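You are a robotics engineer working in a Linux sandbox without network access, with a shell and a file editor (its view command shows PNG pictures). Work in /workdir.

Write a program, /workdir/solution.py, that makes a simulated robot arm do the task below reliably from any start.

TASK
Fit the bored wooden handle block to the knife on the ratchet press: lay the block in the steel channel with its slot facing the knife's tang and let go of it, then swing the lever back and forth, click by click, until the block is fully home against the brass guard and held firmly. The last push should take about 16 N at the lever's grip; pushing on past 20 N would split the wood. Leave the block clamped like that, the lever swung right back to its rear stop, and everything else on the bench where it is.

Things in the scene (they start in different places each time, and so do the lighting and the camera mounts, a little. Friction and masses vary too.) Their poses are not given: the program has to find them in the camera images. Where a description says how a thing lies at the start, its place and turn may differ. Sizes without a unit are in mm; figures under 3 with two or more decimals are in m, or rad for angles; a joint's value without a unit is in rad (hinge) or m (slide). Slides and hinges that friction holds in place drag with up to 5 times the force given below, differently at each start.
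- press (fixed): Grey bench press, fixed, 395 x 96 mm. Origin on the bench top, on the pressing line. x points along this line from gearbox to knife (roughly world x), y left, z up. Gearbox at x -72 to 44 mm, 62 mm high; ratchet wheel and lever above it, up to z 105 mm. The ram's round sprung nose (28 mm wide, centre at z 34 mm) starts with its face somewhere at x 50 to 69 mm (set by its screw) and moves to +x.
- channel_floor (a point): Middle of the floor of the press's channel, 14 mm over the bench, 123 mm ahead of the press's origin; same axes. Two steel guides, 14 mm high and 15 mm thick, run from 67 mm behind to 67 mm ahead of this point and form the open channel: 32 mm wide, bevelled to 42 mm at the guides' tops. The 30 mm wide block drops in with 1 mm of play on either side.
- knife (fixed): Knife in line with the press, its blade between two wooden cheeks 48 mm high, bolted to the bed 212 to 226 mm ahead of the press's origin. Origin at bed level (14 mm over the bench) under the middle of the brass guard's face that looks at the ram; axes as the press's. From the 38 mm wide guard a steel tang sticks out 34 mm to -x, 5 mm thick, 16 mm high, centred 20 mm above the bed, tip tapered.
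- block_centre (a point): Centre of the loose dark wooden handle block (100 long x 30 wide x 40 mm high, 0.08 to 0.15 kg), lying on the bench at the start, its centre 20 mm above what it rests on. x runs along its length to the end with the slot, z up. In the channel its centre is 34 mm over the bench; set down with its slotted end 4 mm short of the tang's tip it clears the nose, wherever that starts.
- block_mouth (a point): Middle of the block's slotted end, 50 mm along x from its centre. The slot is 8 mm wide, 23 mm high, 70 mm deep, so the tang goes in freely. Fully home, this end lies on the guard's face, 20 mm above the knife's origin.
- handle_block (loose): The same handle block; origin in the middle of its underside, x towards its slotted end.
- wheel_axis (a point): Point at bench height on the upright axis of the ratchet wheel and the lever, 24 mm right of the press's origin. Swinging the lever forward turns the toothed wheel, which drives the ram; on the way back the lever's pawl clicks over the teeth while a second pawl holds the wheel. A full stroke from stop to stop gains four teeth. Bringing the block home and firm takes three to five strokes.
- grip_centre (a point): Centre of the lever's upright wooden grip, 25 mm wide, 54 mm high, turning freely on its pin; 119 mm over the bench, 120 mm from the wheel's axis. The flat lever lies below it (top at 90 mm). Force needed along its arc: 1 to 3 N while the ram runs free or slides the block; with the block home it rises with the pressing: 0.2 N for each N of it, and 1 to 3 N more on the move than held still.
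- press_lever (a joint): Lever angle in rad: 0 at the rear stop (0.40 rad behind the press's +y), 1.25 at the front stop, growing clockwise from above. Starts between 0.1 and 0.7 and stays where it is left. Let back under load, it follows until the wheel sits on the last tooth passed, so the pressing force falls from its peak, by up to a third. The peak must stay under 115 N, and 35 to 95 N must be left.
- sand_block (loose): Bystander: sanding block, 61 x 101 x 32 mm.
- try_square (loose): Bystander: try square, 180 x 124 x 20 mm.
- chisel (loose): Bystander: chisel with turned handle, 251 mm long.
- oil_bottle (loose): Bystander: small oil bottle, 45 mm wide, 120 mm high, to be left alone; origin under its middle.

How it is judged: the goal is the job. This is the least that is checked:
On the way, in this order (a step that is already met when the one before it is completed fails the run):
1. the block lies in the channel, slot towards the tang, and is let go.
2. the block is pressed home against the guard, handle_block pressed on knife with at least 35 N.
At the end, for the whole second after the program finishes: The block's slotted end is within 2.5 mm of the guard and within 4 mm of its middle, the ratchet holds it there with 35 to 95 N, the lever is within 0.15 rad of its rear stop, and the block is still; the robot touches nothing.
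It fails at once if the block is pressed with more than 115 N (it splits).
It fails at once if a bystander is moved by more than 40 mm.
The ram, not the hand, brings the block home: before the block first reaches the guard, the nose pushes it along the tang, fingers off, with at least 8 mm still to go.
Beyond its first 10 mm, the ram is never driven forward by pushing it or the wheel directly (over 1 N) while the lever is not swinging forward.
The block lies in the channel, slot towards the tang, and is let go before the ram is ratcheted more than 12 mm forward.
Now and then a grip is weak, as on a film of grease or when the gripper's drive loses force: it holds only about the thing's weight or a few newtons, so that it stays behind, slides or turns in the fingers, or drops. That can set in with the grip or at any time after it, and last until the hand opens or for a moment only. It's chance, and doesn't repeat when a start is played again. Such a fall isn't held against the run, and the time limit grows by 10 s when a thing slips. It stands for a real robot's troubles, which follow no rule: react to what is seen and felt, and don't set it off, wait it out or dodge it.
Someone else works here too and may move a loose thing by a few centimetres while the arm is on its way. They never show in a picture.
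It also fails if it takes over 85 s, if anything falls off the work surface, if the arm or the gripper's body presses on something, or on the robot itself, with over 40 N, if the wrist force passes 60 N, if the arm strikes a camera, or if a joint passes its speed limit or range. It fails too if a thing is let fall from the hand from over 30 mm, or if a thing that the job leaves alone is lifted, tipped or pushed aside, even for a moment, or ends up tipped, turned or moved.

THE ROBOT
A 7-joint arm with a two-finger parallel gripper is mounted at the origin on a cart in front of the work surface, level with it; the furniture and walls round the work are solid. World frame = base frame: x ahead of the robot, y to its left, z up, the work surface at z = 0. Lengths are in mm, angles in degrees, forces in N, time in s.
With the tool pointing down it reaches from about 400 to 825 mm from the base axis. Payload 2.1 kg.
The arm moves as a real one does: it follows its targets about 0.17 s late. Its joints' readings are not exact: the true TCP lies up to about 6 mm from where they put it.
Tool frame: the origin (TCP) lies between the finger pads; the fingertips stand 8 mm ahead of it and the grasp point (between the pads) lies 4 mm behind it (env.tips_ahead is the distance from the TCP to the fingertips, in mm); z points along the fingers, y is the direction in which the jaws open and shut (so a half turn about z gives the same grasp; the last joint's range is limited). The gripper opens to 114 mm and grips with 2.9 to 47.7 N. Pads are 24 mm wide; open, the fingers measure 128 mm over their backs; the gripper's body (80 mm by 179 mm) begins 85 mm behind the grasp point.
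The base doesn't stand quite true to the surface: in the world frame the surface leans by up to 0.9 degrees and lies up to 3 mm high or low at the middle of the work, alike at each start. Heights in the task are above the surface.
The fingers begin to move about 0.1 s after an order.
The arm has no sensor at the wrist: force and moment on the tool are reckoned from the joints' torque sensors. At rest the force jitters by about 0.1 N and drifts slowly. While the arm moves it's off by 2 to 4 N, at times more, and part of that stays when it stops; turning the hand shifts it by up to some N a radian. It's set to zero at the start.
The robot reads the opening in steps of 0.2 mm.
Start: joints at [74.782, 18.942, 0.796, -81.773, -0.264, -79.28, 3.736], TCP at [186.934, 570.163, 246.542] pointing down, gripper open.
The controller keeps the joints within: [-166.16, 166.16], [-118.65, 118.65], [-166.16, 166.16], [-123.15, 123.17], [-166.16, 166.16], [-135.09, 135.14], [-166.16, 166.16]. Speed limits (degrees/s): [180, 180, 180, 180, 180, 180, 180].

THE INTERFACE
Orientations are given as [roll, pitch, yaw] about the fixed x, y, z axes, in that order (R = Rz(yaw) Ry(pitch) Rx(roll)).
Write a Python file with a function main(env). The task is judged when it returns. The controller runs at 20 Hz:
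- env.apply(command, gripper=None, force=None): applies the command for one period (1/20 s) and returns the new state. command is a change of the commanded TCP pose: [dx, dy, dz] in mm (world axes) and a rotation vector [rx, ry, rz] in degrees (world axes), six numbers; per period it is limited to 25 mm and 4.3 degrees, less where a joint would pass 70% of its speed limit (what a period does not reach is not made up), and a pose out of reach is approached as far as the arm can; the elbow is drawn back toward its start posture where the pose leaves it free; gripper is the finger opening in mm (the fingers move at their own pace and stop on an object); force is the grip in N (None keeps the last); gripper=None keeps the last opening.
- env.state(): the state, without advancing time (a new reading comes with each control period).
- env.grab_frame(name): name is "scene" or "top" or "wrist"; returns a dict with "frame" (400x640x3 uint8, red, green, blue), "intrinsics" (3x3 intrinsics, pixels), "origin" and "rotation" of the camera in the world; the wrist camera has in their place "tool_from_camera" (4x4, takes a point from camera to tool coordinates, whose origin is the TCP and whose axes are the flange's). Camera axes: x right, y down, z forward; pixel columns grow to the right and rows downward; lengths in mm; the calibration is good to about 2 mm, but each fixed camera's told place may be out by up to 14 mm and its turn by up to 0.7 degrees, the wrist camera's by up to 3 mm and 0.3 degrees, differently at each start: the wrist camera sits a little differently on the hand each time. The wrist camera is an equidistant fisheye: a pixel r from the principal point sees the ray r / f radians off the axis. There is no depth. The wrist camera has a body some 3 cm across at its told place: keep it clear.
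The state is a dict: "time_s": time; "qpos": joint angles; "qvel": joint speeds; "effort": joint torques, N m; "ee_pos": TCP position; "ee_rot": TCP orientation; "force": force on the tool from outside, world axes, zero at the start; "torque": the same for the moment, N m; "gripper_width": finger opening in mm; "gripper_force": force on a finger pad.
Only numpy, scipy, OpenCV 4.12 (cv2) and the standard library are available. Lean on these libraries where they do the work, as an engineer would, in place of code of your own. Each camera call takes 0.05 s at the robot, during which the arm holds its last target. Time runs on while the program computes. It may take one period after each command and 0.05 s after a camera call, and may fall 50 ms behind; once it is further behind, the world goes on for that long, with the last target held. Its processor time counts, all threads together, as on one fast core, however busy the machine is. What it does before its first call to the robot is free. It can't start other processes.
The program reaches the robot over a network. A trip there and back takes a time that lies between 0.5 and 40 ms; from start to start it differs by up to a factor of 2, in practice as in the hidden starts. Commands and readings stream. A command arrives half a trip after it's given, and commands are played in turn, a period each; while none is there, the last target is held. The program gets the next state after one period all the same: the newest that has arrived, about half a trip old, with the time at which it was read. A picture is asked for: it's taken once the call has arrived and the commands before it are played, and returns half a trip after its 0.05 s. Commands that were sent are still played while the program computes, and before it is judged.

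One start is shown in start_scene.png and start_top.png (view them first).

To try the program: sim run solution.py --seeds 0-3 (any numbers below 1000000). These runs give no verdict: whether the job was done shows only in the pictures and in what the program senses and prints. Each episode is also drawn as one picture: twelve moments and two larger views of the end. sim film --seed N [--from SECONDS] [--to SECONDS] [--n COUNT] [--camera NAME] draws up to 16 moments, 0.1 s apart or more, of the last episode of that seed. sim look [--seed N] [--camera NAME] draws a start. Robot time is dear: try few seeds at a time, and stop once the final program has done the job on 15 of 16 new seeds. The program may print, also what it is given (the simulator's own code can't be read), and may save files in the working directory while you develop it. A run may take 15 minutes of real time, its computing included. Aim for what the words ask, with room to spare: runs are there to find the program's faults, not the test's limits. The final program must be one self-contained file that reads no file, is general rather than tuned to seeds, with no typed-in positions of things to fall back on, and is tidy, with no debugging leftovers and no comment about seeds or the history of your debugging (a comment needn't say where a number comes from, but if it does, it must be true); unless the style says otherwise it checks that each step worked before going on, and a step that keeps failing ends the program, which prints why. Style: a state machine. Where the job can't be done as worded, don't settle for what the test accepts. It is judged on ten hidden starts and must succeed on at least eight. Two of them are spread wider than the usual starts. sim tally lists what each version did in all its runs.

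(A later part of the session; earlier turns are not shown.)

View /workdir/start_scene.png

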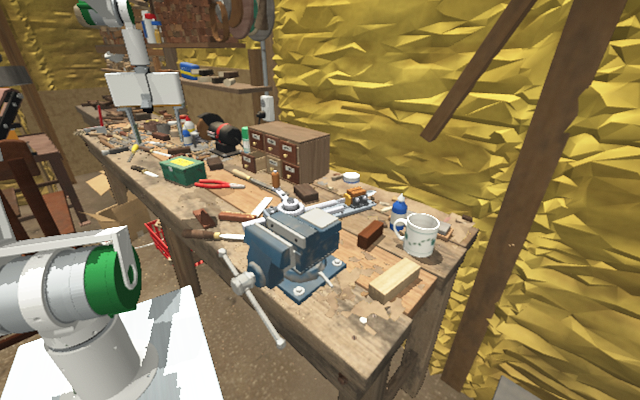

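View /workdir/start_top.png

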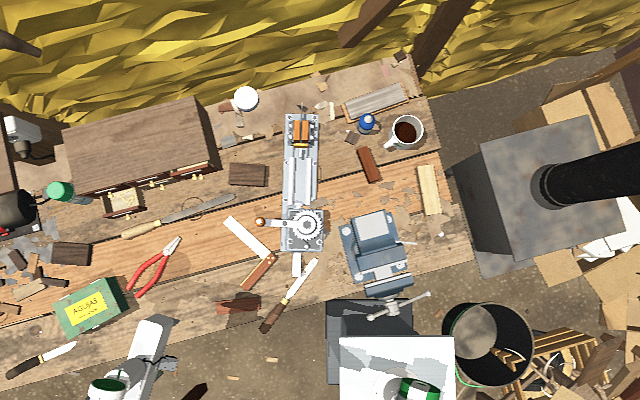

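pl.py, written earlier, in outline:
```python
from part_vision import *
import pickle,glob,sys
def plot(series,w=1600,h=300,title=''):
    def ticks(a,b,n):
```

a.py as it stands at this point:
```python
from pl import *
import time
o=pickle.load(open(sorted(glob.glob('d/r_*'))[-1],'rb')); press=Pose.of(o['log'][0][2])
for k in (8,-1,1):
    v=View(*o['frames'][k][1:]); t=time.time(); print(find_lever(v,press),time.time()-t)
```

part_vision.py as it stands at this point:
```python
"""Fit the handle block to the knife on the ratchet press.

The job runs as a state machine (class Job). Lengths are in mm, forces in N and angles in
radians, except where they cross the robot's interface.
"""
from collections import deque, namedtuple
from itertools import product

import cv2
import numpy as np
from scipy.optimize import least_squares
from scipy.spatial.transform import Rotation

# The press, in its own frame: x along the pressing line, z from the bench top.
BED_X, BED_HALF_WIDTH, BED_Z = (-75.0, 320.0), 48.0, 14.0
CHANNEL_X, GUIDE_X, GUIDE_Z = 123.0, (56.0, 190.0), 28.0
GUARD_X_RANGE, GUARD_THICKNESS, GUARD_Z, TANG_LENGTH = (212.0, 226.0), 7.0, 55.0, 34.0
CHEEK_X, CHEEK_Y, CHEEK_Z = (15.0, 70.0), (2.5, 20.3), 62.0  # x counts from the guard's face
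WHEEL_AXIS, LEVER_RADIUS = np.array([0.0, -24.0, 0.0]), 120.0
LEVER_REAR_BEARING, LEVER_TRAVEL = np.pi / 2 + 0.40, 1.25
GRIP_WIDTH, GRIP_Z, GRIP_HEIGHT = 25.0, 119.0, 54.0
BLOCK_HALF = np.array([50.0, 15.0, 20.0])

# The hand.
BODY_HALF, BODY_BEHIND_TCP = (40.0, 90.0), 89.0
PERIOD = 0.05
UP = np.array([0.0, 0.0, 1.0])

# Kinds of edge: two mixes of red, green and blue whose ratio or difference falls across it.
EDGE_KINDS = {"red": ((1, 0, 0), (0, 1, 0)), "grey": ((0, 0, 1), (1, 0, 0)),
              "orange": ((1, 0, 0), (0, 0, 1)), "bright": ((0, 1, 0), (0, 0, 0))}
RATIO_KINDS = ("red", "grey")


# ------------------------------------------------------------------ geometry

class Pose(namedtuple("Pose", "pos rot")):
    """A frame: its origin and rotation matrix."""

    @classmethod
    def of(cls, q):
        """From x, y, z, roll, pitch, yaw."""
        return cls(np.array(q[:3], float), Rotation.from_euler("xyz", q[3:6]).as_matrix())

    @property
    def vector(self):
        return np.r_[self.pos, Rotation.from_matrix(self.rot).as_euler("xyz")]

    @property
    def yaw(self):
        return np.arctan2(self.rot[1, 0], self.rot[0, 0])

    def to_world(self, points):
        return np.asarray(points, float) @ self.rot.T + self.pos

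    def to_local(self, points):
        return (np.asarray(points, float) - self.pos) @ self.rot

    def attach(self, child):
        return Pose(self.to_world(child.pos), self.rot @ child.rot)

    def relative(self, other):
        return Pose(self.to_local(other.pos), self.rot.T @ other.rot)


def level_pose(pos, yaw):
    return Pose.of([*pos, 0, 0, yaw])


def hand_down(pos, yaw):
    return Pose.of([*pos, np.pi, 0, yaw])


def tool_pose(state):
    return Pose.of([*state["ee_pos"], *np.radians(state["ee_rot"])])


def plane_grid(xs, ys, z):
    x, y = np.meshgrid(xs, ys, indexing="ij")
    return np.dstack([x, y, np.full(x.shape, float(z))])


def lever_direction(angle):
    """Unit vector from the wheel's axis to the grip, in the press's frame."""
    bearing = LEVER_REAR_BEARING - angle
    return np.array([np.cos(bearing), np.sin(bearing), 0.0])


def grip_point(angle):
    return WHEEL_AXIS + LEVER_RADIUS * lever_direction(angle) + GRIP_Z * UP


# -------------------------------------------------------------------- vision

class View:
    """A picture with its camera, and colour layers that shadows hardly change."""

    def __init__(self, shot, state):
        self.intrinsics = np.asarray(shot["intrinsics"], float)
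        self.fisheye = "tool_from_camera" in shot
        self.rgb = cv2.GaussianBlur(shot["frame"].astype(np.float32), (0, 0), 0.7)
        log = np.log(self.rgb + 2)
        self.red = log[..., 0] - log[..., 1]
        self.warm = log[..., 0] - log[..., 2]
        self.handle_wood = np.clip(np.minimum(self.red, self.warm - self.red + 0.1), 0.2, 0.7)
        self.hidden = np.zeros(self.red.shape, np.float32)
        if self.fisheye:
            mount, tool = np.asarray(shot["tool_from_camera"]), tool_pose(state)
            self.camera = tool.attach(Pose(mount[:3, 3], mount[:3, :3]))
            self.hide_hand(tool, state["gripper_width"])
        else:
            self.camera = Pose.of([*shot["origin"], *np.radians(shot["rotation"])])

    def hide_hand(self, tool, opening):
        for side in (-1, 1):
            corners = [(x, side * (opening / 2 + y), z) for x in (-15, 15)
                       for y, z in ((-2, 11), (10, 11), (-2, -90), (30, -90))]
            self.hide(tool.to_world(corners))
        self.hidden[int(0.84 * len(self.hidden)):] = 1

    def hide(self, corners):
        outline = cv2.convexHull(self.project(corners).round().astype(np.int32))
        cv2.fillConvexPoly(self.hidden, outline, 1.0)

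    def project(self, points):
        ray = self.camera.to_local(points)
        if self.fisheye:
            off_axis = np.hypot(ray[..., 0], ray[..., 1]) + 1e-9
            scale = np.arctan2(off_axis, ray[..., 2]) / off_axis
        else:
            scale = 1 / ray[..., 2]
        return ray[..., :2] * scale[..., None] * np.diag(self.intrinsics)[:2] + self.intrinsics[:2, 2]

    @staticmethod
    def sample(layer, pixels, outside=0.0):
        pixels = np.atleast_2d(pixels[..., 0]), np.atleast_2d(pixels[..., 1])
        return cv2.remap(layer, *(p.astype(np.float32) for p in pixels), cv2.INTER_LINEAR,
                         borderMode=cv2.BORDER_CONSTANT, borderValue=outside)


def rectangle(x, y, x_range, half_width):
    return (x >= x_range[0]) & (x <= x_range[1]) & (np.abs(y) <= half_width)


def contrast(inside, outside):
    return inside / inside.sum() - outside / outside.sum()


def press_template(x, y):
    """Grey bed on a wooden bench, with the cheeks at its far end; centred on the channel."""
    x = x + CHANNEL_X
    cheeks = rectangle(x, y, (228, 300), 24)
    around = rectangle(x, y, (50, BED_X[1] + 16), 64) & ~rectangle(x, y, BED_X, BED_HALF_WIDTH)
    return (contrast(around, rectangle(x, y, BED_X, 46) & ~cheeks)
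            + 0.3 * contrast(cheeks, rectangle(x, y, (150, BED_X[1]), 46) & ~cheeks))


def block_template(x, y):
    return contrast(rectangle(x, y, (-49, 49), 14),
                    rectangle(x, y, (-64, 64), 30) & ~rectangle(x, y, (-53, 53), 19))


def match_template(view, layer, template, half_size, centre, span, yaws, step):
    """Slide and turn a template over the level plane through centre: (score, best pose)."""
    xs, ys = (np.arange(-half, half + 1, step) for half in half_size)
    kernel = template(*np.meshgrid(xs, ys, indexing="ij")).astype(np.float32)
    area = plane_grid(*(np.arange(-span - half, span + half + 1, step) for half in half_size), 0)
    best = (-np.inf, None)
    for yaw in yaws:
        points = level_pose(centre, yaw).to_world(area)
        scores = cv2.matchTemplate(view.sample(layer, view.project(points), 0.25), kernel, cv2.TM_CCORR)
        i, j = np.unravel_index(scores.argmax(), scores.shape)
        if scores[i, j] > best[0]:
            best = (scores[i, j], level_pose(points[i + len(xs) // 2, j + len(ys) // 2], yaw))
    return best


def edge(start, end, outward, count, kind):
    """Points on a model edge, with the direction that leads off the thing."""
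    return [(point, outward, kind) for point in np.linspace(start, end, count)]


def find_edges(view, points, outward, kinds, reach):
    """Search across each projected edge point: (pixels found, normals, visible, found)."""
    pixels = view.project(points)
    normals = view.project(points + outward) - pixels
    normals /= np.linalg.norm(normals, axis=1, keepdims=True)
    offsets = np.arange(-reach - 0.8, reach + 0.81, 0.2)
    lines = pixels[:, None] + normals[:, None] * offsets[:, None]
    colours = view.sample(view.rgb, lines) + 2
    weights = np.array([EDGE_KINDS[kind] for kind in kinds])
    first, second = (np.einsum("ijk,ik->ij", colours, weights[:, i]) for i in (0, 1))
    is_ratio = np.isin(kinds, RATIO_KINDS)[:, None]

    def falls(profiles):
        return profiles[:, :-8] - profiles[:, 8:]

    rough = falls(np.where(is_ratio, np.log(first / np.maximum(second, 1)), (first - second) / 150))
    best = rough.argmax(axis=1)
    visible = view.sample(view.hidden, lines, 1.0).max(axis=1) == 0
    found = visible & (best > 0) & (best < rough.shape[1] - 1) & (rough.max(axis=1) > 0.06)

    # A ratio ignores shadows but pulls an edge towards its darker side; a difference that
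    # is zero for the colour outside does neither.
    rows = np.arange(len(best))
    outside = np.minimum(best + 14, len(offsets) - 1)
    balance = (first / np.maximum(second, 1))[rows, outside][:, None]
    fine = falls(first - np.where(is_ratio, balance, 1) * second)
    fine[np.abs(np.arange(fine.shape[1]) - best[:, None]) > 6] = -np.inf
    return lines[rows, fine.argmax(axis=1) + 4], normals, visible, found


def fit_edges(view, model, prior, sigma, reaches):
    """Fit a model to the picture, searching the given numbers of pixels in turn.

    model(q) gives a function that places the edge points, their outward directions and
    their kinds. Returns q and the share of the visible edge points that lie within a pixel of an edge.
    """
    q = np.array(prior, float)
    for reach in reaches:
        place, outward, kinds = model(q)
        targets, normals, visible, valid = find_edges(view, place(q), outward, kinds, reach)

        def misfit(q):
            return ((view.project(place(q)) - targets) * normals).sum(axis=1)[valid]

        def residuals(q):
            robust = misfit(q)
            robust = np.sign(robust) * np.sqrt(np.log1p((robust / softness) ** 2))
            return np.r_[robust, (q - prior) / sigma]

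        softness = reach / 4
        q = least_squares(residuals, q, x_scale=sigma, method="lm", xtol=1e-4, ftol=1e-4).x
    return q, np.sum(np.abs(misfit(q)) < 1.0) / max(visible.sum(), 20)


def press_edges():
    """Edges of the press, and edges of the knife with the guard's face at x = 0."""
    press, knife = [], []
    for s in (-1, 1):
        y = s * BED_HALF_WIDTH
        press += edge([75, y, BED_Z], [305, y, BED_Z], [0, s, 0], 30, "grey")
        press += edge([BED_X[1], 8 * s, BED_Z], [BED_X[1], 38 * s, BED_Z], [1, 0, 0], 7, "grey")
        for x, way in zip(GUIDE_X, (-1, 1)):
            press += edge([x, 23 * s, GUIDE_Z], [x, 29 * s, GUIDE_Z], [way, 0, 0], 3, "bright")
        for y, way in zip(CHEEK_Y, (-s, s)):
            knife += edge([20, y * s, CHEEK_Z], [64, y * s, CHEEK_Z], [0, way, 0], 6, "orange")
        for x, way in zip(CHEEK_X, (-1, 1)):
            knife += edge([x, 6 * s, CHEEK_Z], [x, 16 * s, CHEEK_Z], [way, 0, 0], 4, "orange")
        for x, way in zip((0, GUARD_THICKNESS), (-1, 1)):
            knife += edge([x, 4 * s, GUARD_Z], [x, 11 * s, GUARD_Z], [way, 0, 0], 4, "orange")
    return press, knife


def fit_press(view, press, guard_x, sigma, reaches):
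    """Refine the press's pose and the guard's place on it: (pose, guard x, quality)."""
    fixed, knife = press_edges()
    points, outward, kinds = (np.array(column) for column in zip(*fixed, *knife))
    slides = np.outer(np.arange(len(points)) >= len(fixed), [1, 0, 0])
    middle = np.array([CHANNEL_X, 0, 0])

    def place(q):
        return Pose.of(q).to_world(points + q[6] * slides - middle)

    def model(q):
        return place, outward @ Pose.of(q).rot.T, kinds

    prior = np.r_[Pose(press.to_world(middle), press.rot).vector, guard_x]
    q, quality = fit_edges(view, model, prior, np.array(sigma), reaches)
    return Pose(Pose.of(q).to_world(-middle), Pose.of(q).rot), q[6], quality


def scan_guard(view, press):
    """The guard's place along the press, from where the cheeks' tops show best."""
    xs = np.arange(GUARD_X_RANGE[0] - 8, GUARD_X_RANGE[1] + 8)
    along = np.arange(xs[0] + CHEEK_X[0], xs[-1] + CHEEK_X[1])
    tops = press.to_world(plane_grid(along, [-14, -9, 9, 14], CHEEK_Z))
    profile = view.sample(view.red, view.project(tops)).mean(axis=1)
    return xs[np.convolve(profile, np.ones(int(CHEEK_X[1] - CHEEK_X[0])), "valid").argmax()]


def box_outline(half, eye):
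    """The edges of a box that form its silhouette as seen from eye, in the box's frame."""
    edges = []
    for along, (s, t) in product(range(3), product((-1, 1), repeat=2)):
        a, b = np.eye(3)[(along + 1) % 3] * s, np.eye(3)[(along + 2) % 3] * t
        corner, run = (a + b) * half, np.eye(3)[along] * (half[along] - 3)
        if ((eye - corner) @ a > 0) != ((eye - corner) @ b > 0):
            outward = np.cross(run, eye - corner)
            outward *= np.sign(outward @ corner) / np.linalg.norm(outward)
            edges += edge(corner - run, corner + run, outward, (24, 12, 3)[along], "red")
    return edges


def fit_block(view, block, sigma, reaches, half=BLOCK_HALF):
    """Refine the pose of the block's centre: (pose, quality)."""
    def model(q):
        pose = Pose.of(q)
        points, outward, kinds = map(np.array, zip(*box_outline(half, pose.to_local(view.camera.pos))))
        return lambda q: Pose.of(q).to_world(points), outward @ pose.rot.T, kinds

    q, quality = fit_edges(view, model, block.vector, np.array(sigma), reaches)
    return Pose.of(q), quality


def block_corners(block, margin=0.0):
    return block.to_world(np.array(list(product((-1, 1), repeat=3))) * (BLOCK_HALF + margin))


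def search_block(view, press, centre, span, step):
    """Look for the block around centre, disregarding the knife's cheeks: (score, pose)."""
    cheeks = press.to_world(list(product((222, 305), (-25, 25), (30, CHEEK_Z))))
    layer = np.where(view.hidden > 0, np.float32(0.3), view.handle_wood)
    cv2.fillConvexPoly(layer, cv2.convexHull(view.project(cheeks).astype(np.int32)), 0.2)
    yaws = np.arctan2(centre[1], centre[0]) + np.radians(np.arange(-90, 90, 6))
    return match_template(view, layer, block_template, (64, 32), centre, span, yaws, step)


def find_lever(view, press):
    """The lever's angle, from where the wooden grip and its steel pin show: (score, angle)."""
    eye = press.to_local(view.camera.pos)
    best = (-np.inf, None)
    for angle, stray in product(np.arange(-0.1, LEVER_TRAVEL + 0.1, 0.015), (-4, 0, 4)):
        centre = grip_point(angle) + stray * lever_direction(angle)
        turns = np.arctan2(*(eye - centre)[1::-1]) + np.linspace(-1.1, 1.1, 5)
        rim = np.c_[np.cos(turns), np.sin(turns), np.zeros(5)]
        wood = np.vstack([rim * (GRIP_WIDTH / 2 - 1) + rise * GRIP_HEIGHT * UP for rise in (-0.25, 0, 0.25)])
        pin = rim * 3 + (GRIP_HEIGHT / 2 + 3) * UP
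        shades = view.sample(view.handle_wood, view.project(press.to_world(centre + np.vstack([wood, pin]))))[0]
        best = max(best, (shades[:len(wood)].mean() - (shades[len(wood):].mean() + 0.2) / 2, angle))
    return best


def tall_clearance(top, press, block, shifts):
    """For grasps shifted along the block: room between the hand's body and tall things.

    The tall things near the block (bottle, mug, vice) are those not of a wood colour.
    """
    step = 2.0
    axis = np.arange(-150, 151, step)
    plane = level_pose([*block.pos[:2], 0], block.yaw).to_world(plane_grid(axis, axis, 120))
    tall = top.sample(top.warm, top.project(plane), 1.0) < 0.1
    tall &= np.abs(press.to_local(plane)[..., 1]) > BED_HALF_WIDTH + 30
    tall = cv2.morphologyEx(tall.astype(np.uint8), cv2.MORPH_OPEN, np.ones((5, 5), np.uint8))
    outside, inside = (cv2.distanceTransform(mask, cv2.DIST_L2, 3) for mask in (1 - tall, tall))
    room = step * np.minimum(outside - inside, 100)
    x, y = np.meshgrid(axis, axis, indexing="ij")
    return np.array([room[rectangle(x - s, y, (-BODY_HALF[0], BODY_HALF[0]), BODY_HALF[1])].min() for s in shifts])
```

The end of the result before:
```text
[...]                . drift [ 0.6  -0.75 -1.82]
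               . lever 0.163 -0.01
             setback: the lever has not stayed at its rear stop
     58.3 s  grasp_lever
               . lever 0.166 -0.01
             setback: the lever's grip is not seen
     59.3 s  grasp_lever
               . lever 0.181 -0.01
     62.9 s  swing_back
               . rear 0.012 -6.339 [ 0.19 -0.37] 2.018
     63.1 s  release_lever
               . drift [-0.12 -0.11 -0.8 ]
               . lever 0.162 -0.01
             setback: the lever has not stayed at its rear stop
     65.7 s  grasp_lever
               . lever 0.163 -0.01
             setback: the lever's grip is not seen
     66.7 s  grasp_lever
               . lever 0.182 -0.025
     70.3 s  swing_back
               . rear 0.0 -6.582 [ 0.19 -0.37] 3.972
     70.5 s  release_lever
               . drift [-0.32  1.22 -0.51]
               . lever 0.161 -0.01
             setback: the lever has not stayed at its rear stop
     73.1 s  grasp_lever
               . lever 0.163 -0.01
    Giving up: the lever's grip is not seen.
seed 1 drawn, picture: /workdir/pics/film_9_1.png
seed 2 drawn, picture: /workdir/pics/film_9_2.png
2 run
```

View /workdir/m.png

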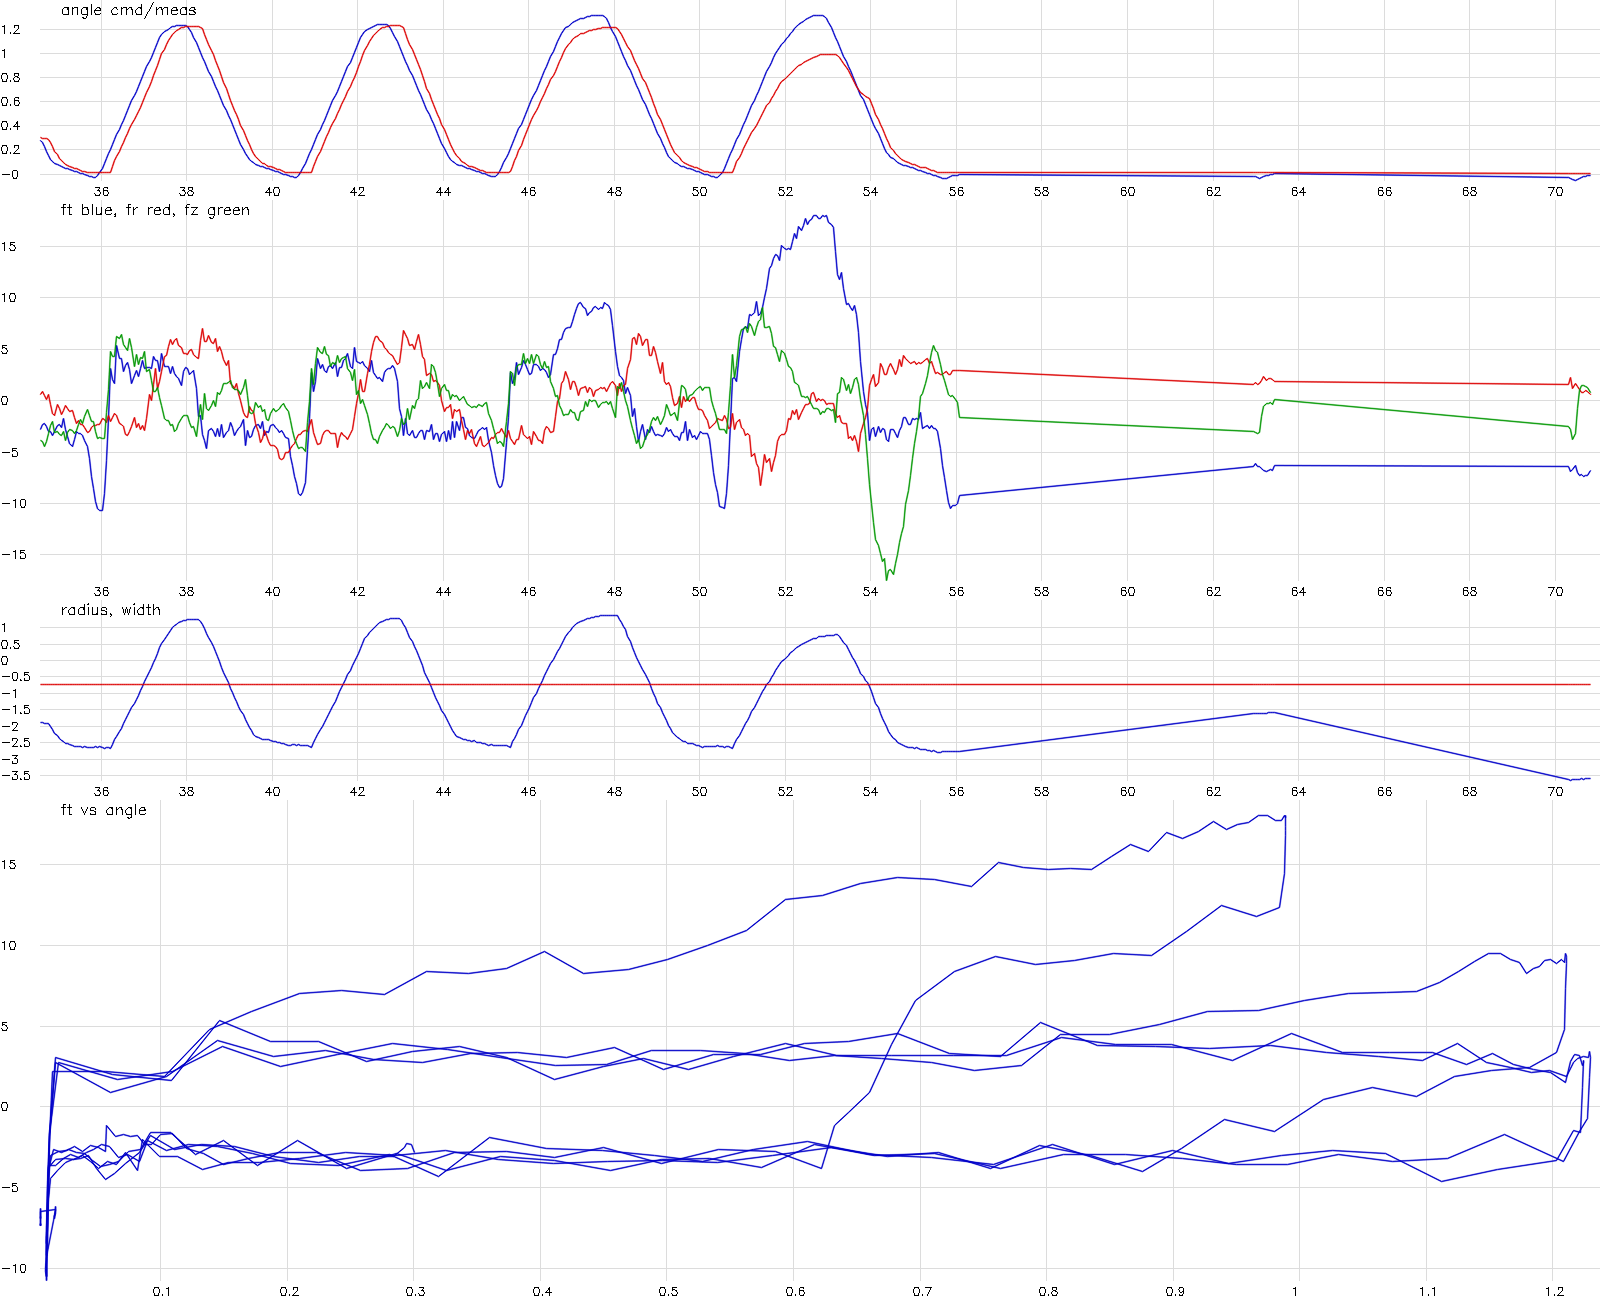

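```bash
cd /workdir; cat > a.py <<'E'
from pl import *
import part_vision as pv
src=open('part_vision.py').read(); a=src.index('def find_lever'); b=src.index('def tall_c')
exec(src[a:b].replace('best = (-np.inf, None)','best=[]').replace('best = max(best, (','best.append(('))
for f in sorted(glob.glob('d/r_*')):
  o=pickle.load(open(f,'rb')); press=Pose.of(o['log'][0][2])
  for fr in o['frames']:
    s=fr[2]
    if s['ee_rot'][2]>60 and s['ee_pos'][2]>170 and fr[0]=='wrist':
      B=np.array(find_lever(View(*fr[1:]),press)); i=B[:,0].argmax(); print(B[i].round(3),B[abs(B[:,1]-B[i,1])>.25,0].max().round(3),end=' | ')
  print()
E
python3 a.py
```

```text
[0.182 0.635] 0.036 | [ 0.185 -0.01 ] 0.033 | 
[0.17  0.275] 0.068 | [0.217 0.245] 0.073 | [ 0.164 -0.04 ] 0.063 | [ 0.165 -0.04 ] 0.068 | [ 0.207 -0.04 ] 0.076 | [ 0.172 -0.04 ] 0.066 | [ 0.17 -0.04] 0.067 | [ 0.208 -0.055] 0.077 | [ 0.166 -0.04 ] 0.065 | [ 0.174 -0.04 ] 0.067 | 
[0.17  0.305] 0.07 | [0.193 0.29 ] 0.118 | [ 0.163 -0.01 ] 0.042 | [ 0.166 -0.01 ] 0.045 | [ 0.181 -0.01 ] 0.058 | [ 0.162 -0.01 ] 0.044 | [ 0.163 -0.01 ] 0.044 | [ 0.182 -0.025] 0.057 | [ 0.161 -0.01 ] 0.042 | [ 0.163 -0.01 ] 0.044 |
```

```bash
cd /workdir; cat > a.py <<'E'
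from pl import *
r=[]
for f in sorted(glob.glob('d/r_*')):
  o=pickle.load(open(f,'rb')); press=Pose.of(o['log'][0][2])
  fr=[fr for fr in o['frames'] if fr[2]['ee_rot'][2]>60 and fr[2]['ee_pos'][2]>170 and fr[0]=='wrist'][0]
  v=View(*fr[1:]); s,a=find_lever(v,press); c=v.project(press.to_world(grip_point(a))).astype(int)
  crop=lambda im:cv2.resize(im[c[1]-40:c[1]+40,c[0]-40:c[0]+40],None,fx=6,fy=6,interpolation=cv2.INTER_NEAREST)
  im=crop(fr[1]['frame'][...,::-1]).copy()
  for z in (-27,0,27,30):
    u=(v.project(press.to_world(grip_point(a)+z*UP))-c+40.5)*6; cv2.circle(im,tuple(u.astype(int)),3,(0,255,0),-1)
  r.append(np.vstack([im,crop(cv2.applyColorMap(((v.handle_wood-.2)*500).astype('u1'),cv2.COLORMAP_TURBO))]))
cv2.imwrite('m.png',np.hstack(r))
E
python3 a.py
```

View /workdir/m.png

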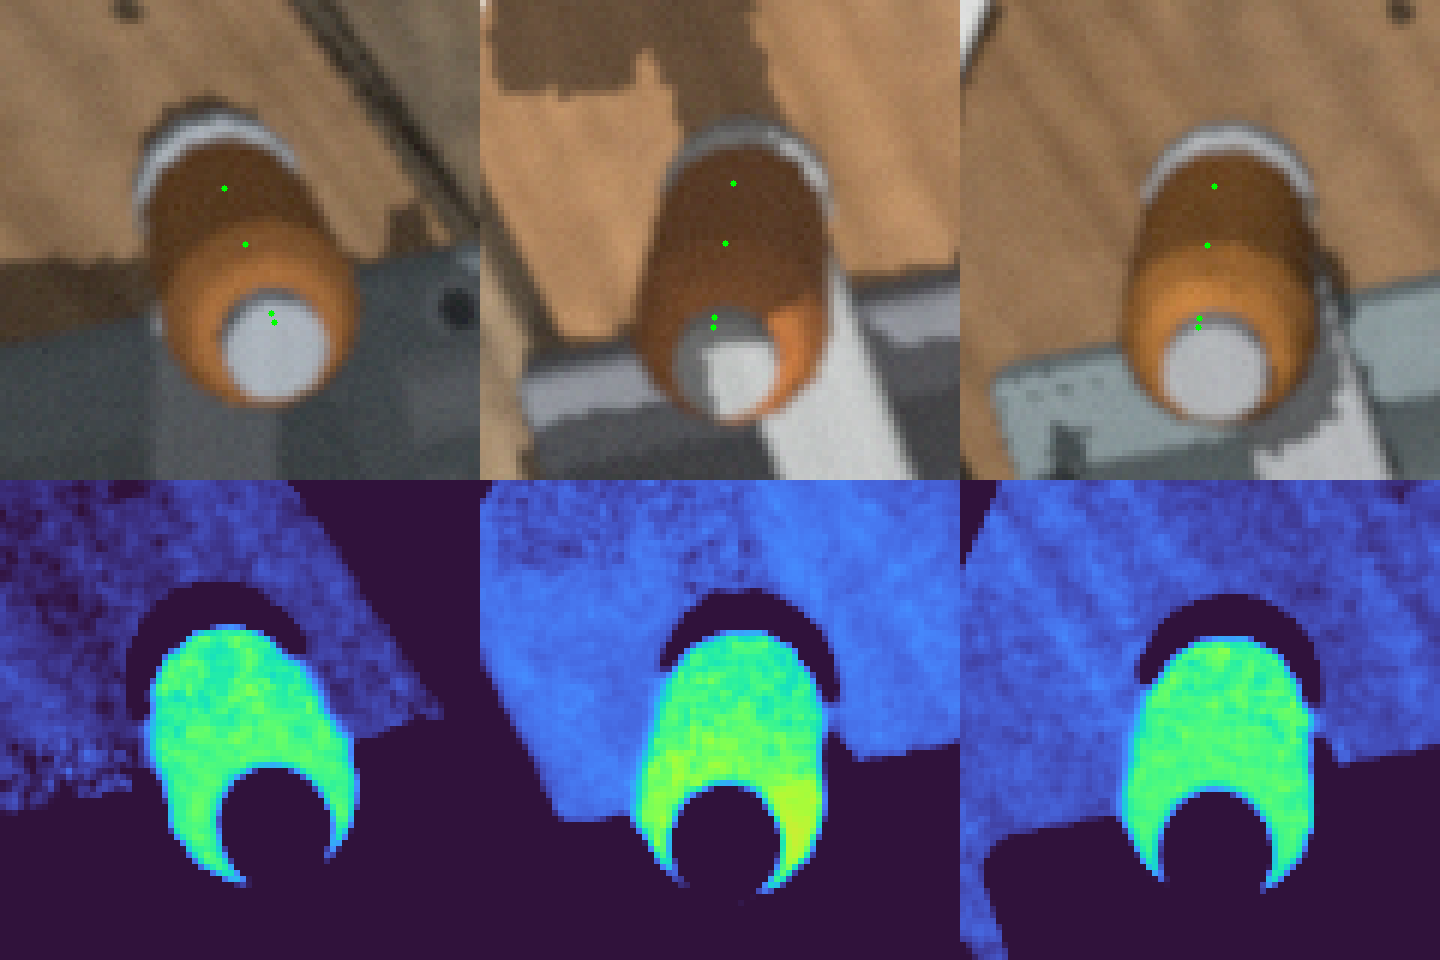

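```bash
cd /workdir; python3 - <<'E'
s=open('part_vision.py').read()
a=s.index('def find_lever'); b=s.index('def tall_clearance')
s=s[:a]+'''def find_lever(view, press, camera_bearing):
    """Find the wooden grip between its steel pin and the lever's steel end.

    camera_bearing is the direction from the grip to the camera, in the press's frame.
    Returns the score, the lever's angle and how far outside its arc the grip is seen.
    """
    def ring(radius, z, spread):
        turns = camera_bearing + np.linspace(-spread, spread, 9)
        return np.c_[radius * np.cos(turns), radius * np.sin(turns), np.full(9, z)]

    top = GRIP_HEIGHT / 2
    wood = np.vstack([ring(9.5, top - 6, 2.2), ring(11, 0, 1.3), ring(9, 6 - top, 1.3)])
    steel = np.vstack([ring(4.5, top + 2, 2.8), ring(13, -top - 2, 0.9)])
    places = np.array(list(product(np.arange(-0.1, LEVER_TRAVEL + 0.1, 0.01), np.arange(-10, 10.1, 1))))
    centres = np.array([grip_point(angle) + stray * lever_direction(angle) for angle, stray in places])
    on_wood, on_steel = (view.sample(view.warm, view.project(press.to_world(centres[:, None] + points)))
                         for points in (wood, steel))
    scores = on_wood.mean(axis=1) - on_steel.mean(axis=1)
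    return (scores.max(), *places[scores.argmax()])


'''+s[b:]
s=s.replace('np.ones((5, 5), np.uint8)','np.ones((11, 11), np.uint8)')
open('part_vision.py','w').write(s)
E
cat > a.py <<'E'
from pl import *
import time
src=open('part_vision.py').read(); a=src.index('def find_lever'); b=src.index('def tall_c')
exec(src[a:b].replace('return (scores.max(), *places[scores.argmax()])','return np.c_[scores,places]'))
for f in sorted(glob.glob('d/r_*')):
  o=pickle.load(open(f,'rb')); press=Pose.of(o['log'][0][2])
  for fr in o['frames']:
    s=fr[2]
    if s['ee_rot'][2]>60 and s['ee_pos'][2]>170 and fr[0]=='wrist':
      t=time.time();B=np.array(find_lever(View(*fr[1:]),press,1.35)); i=B[:,0].argmax(); print(B[i].round(2),B[abs(B[:,1]-B[i,1])>.25,0].max().round(2),end=' | ')
  print(time.time()-t)
E
python3 a.py
```

```text
[ 0.97  0.64 -4.  ] 0.43 | [ 1.01 -0.   -5.  ] 0.32 | 0.062005043029785156
[ 0.8   0.27 -6.  ] 0.21 | [ 0.84  0.26 -4.  ] 0.22 | [ 0.77 -0.04 -5.  ] 0.21 | [ 0.78 -0.04 -5.  ] 0.21 | [ 0.85 -0.04 -4.  ] 0.22 | [ 0.78 -0.04 -5.  ] 0.21 | [ 0.78 -0.04 -5.  ] 0.21 | [ 0.86 -0.04 -4.  ] 0.22 | [ 0.78 -0.04 -5.  ] 0.21 | [ 0.78 -0.04 -5.  ] 0.21 | 0.07501626014709473
[ 1.04  0.3  -6.  ] 0.45 | [ 1.   0.3 -3. ] 0.41 | [ 1.03 -0.01 -6.  ] 0.29 | [ 1.03 -0.01 -6.  ] 0.3 | [ 1.03 -0.02 -6.  ] 0.24 | [ 1.03 -0.01 -6.  ] 0.29 | [ 1.05 -0.01 -6.  ] 0.29 | [ 1.02 -0.02 -6.  ] 0.24 | [ 1.04 -0.01 -6.  ] 0.3 | [ 1.04 -0.01 -6.  ] 0.28 | 0.06682777404785156
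```

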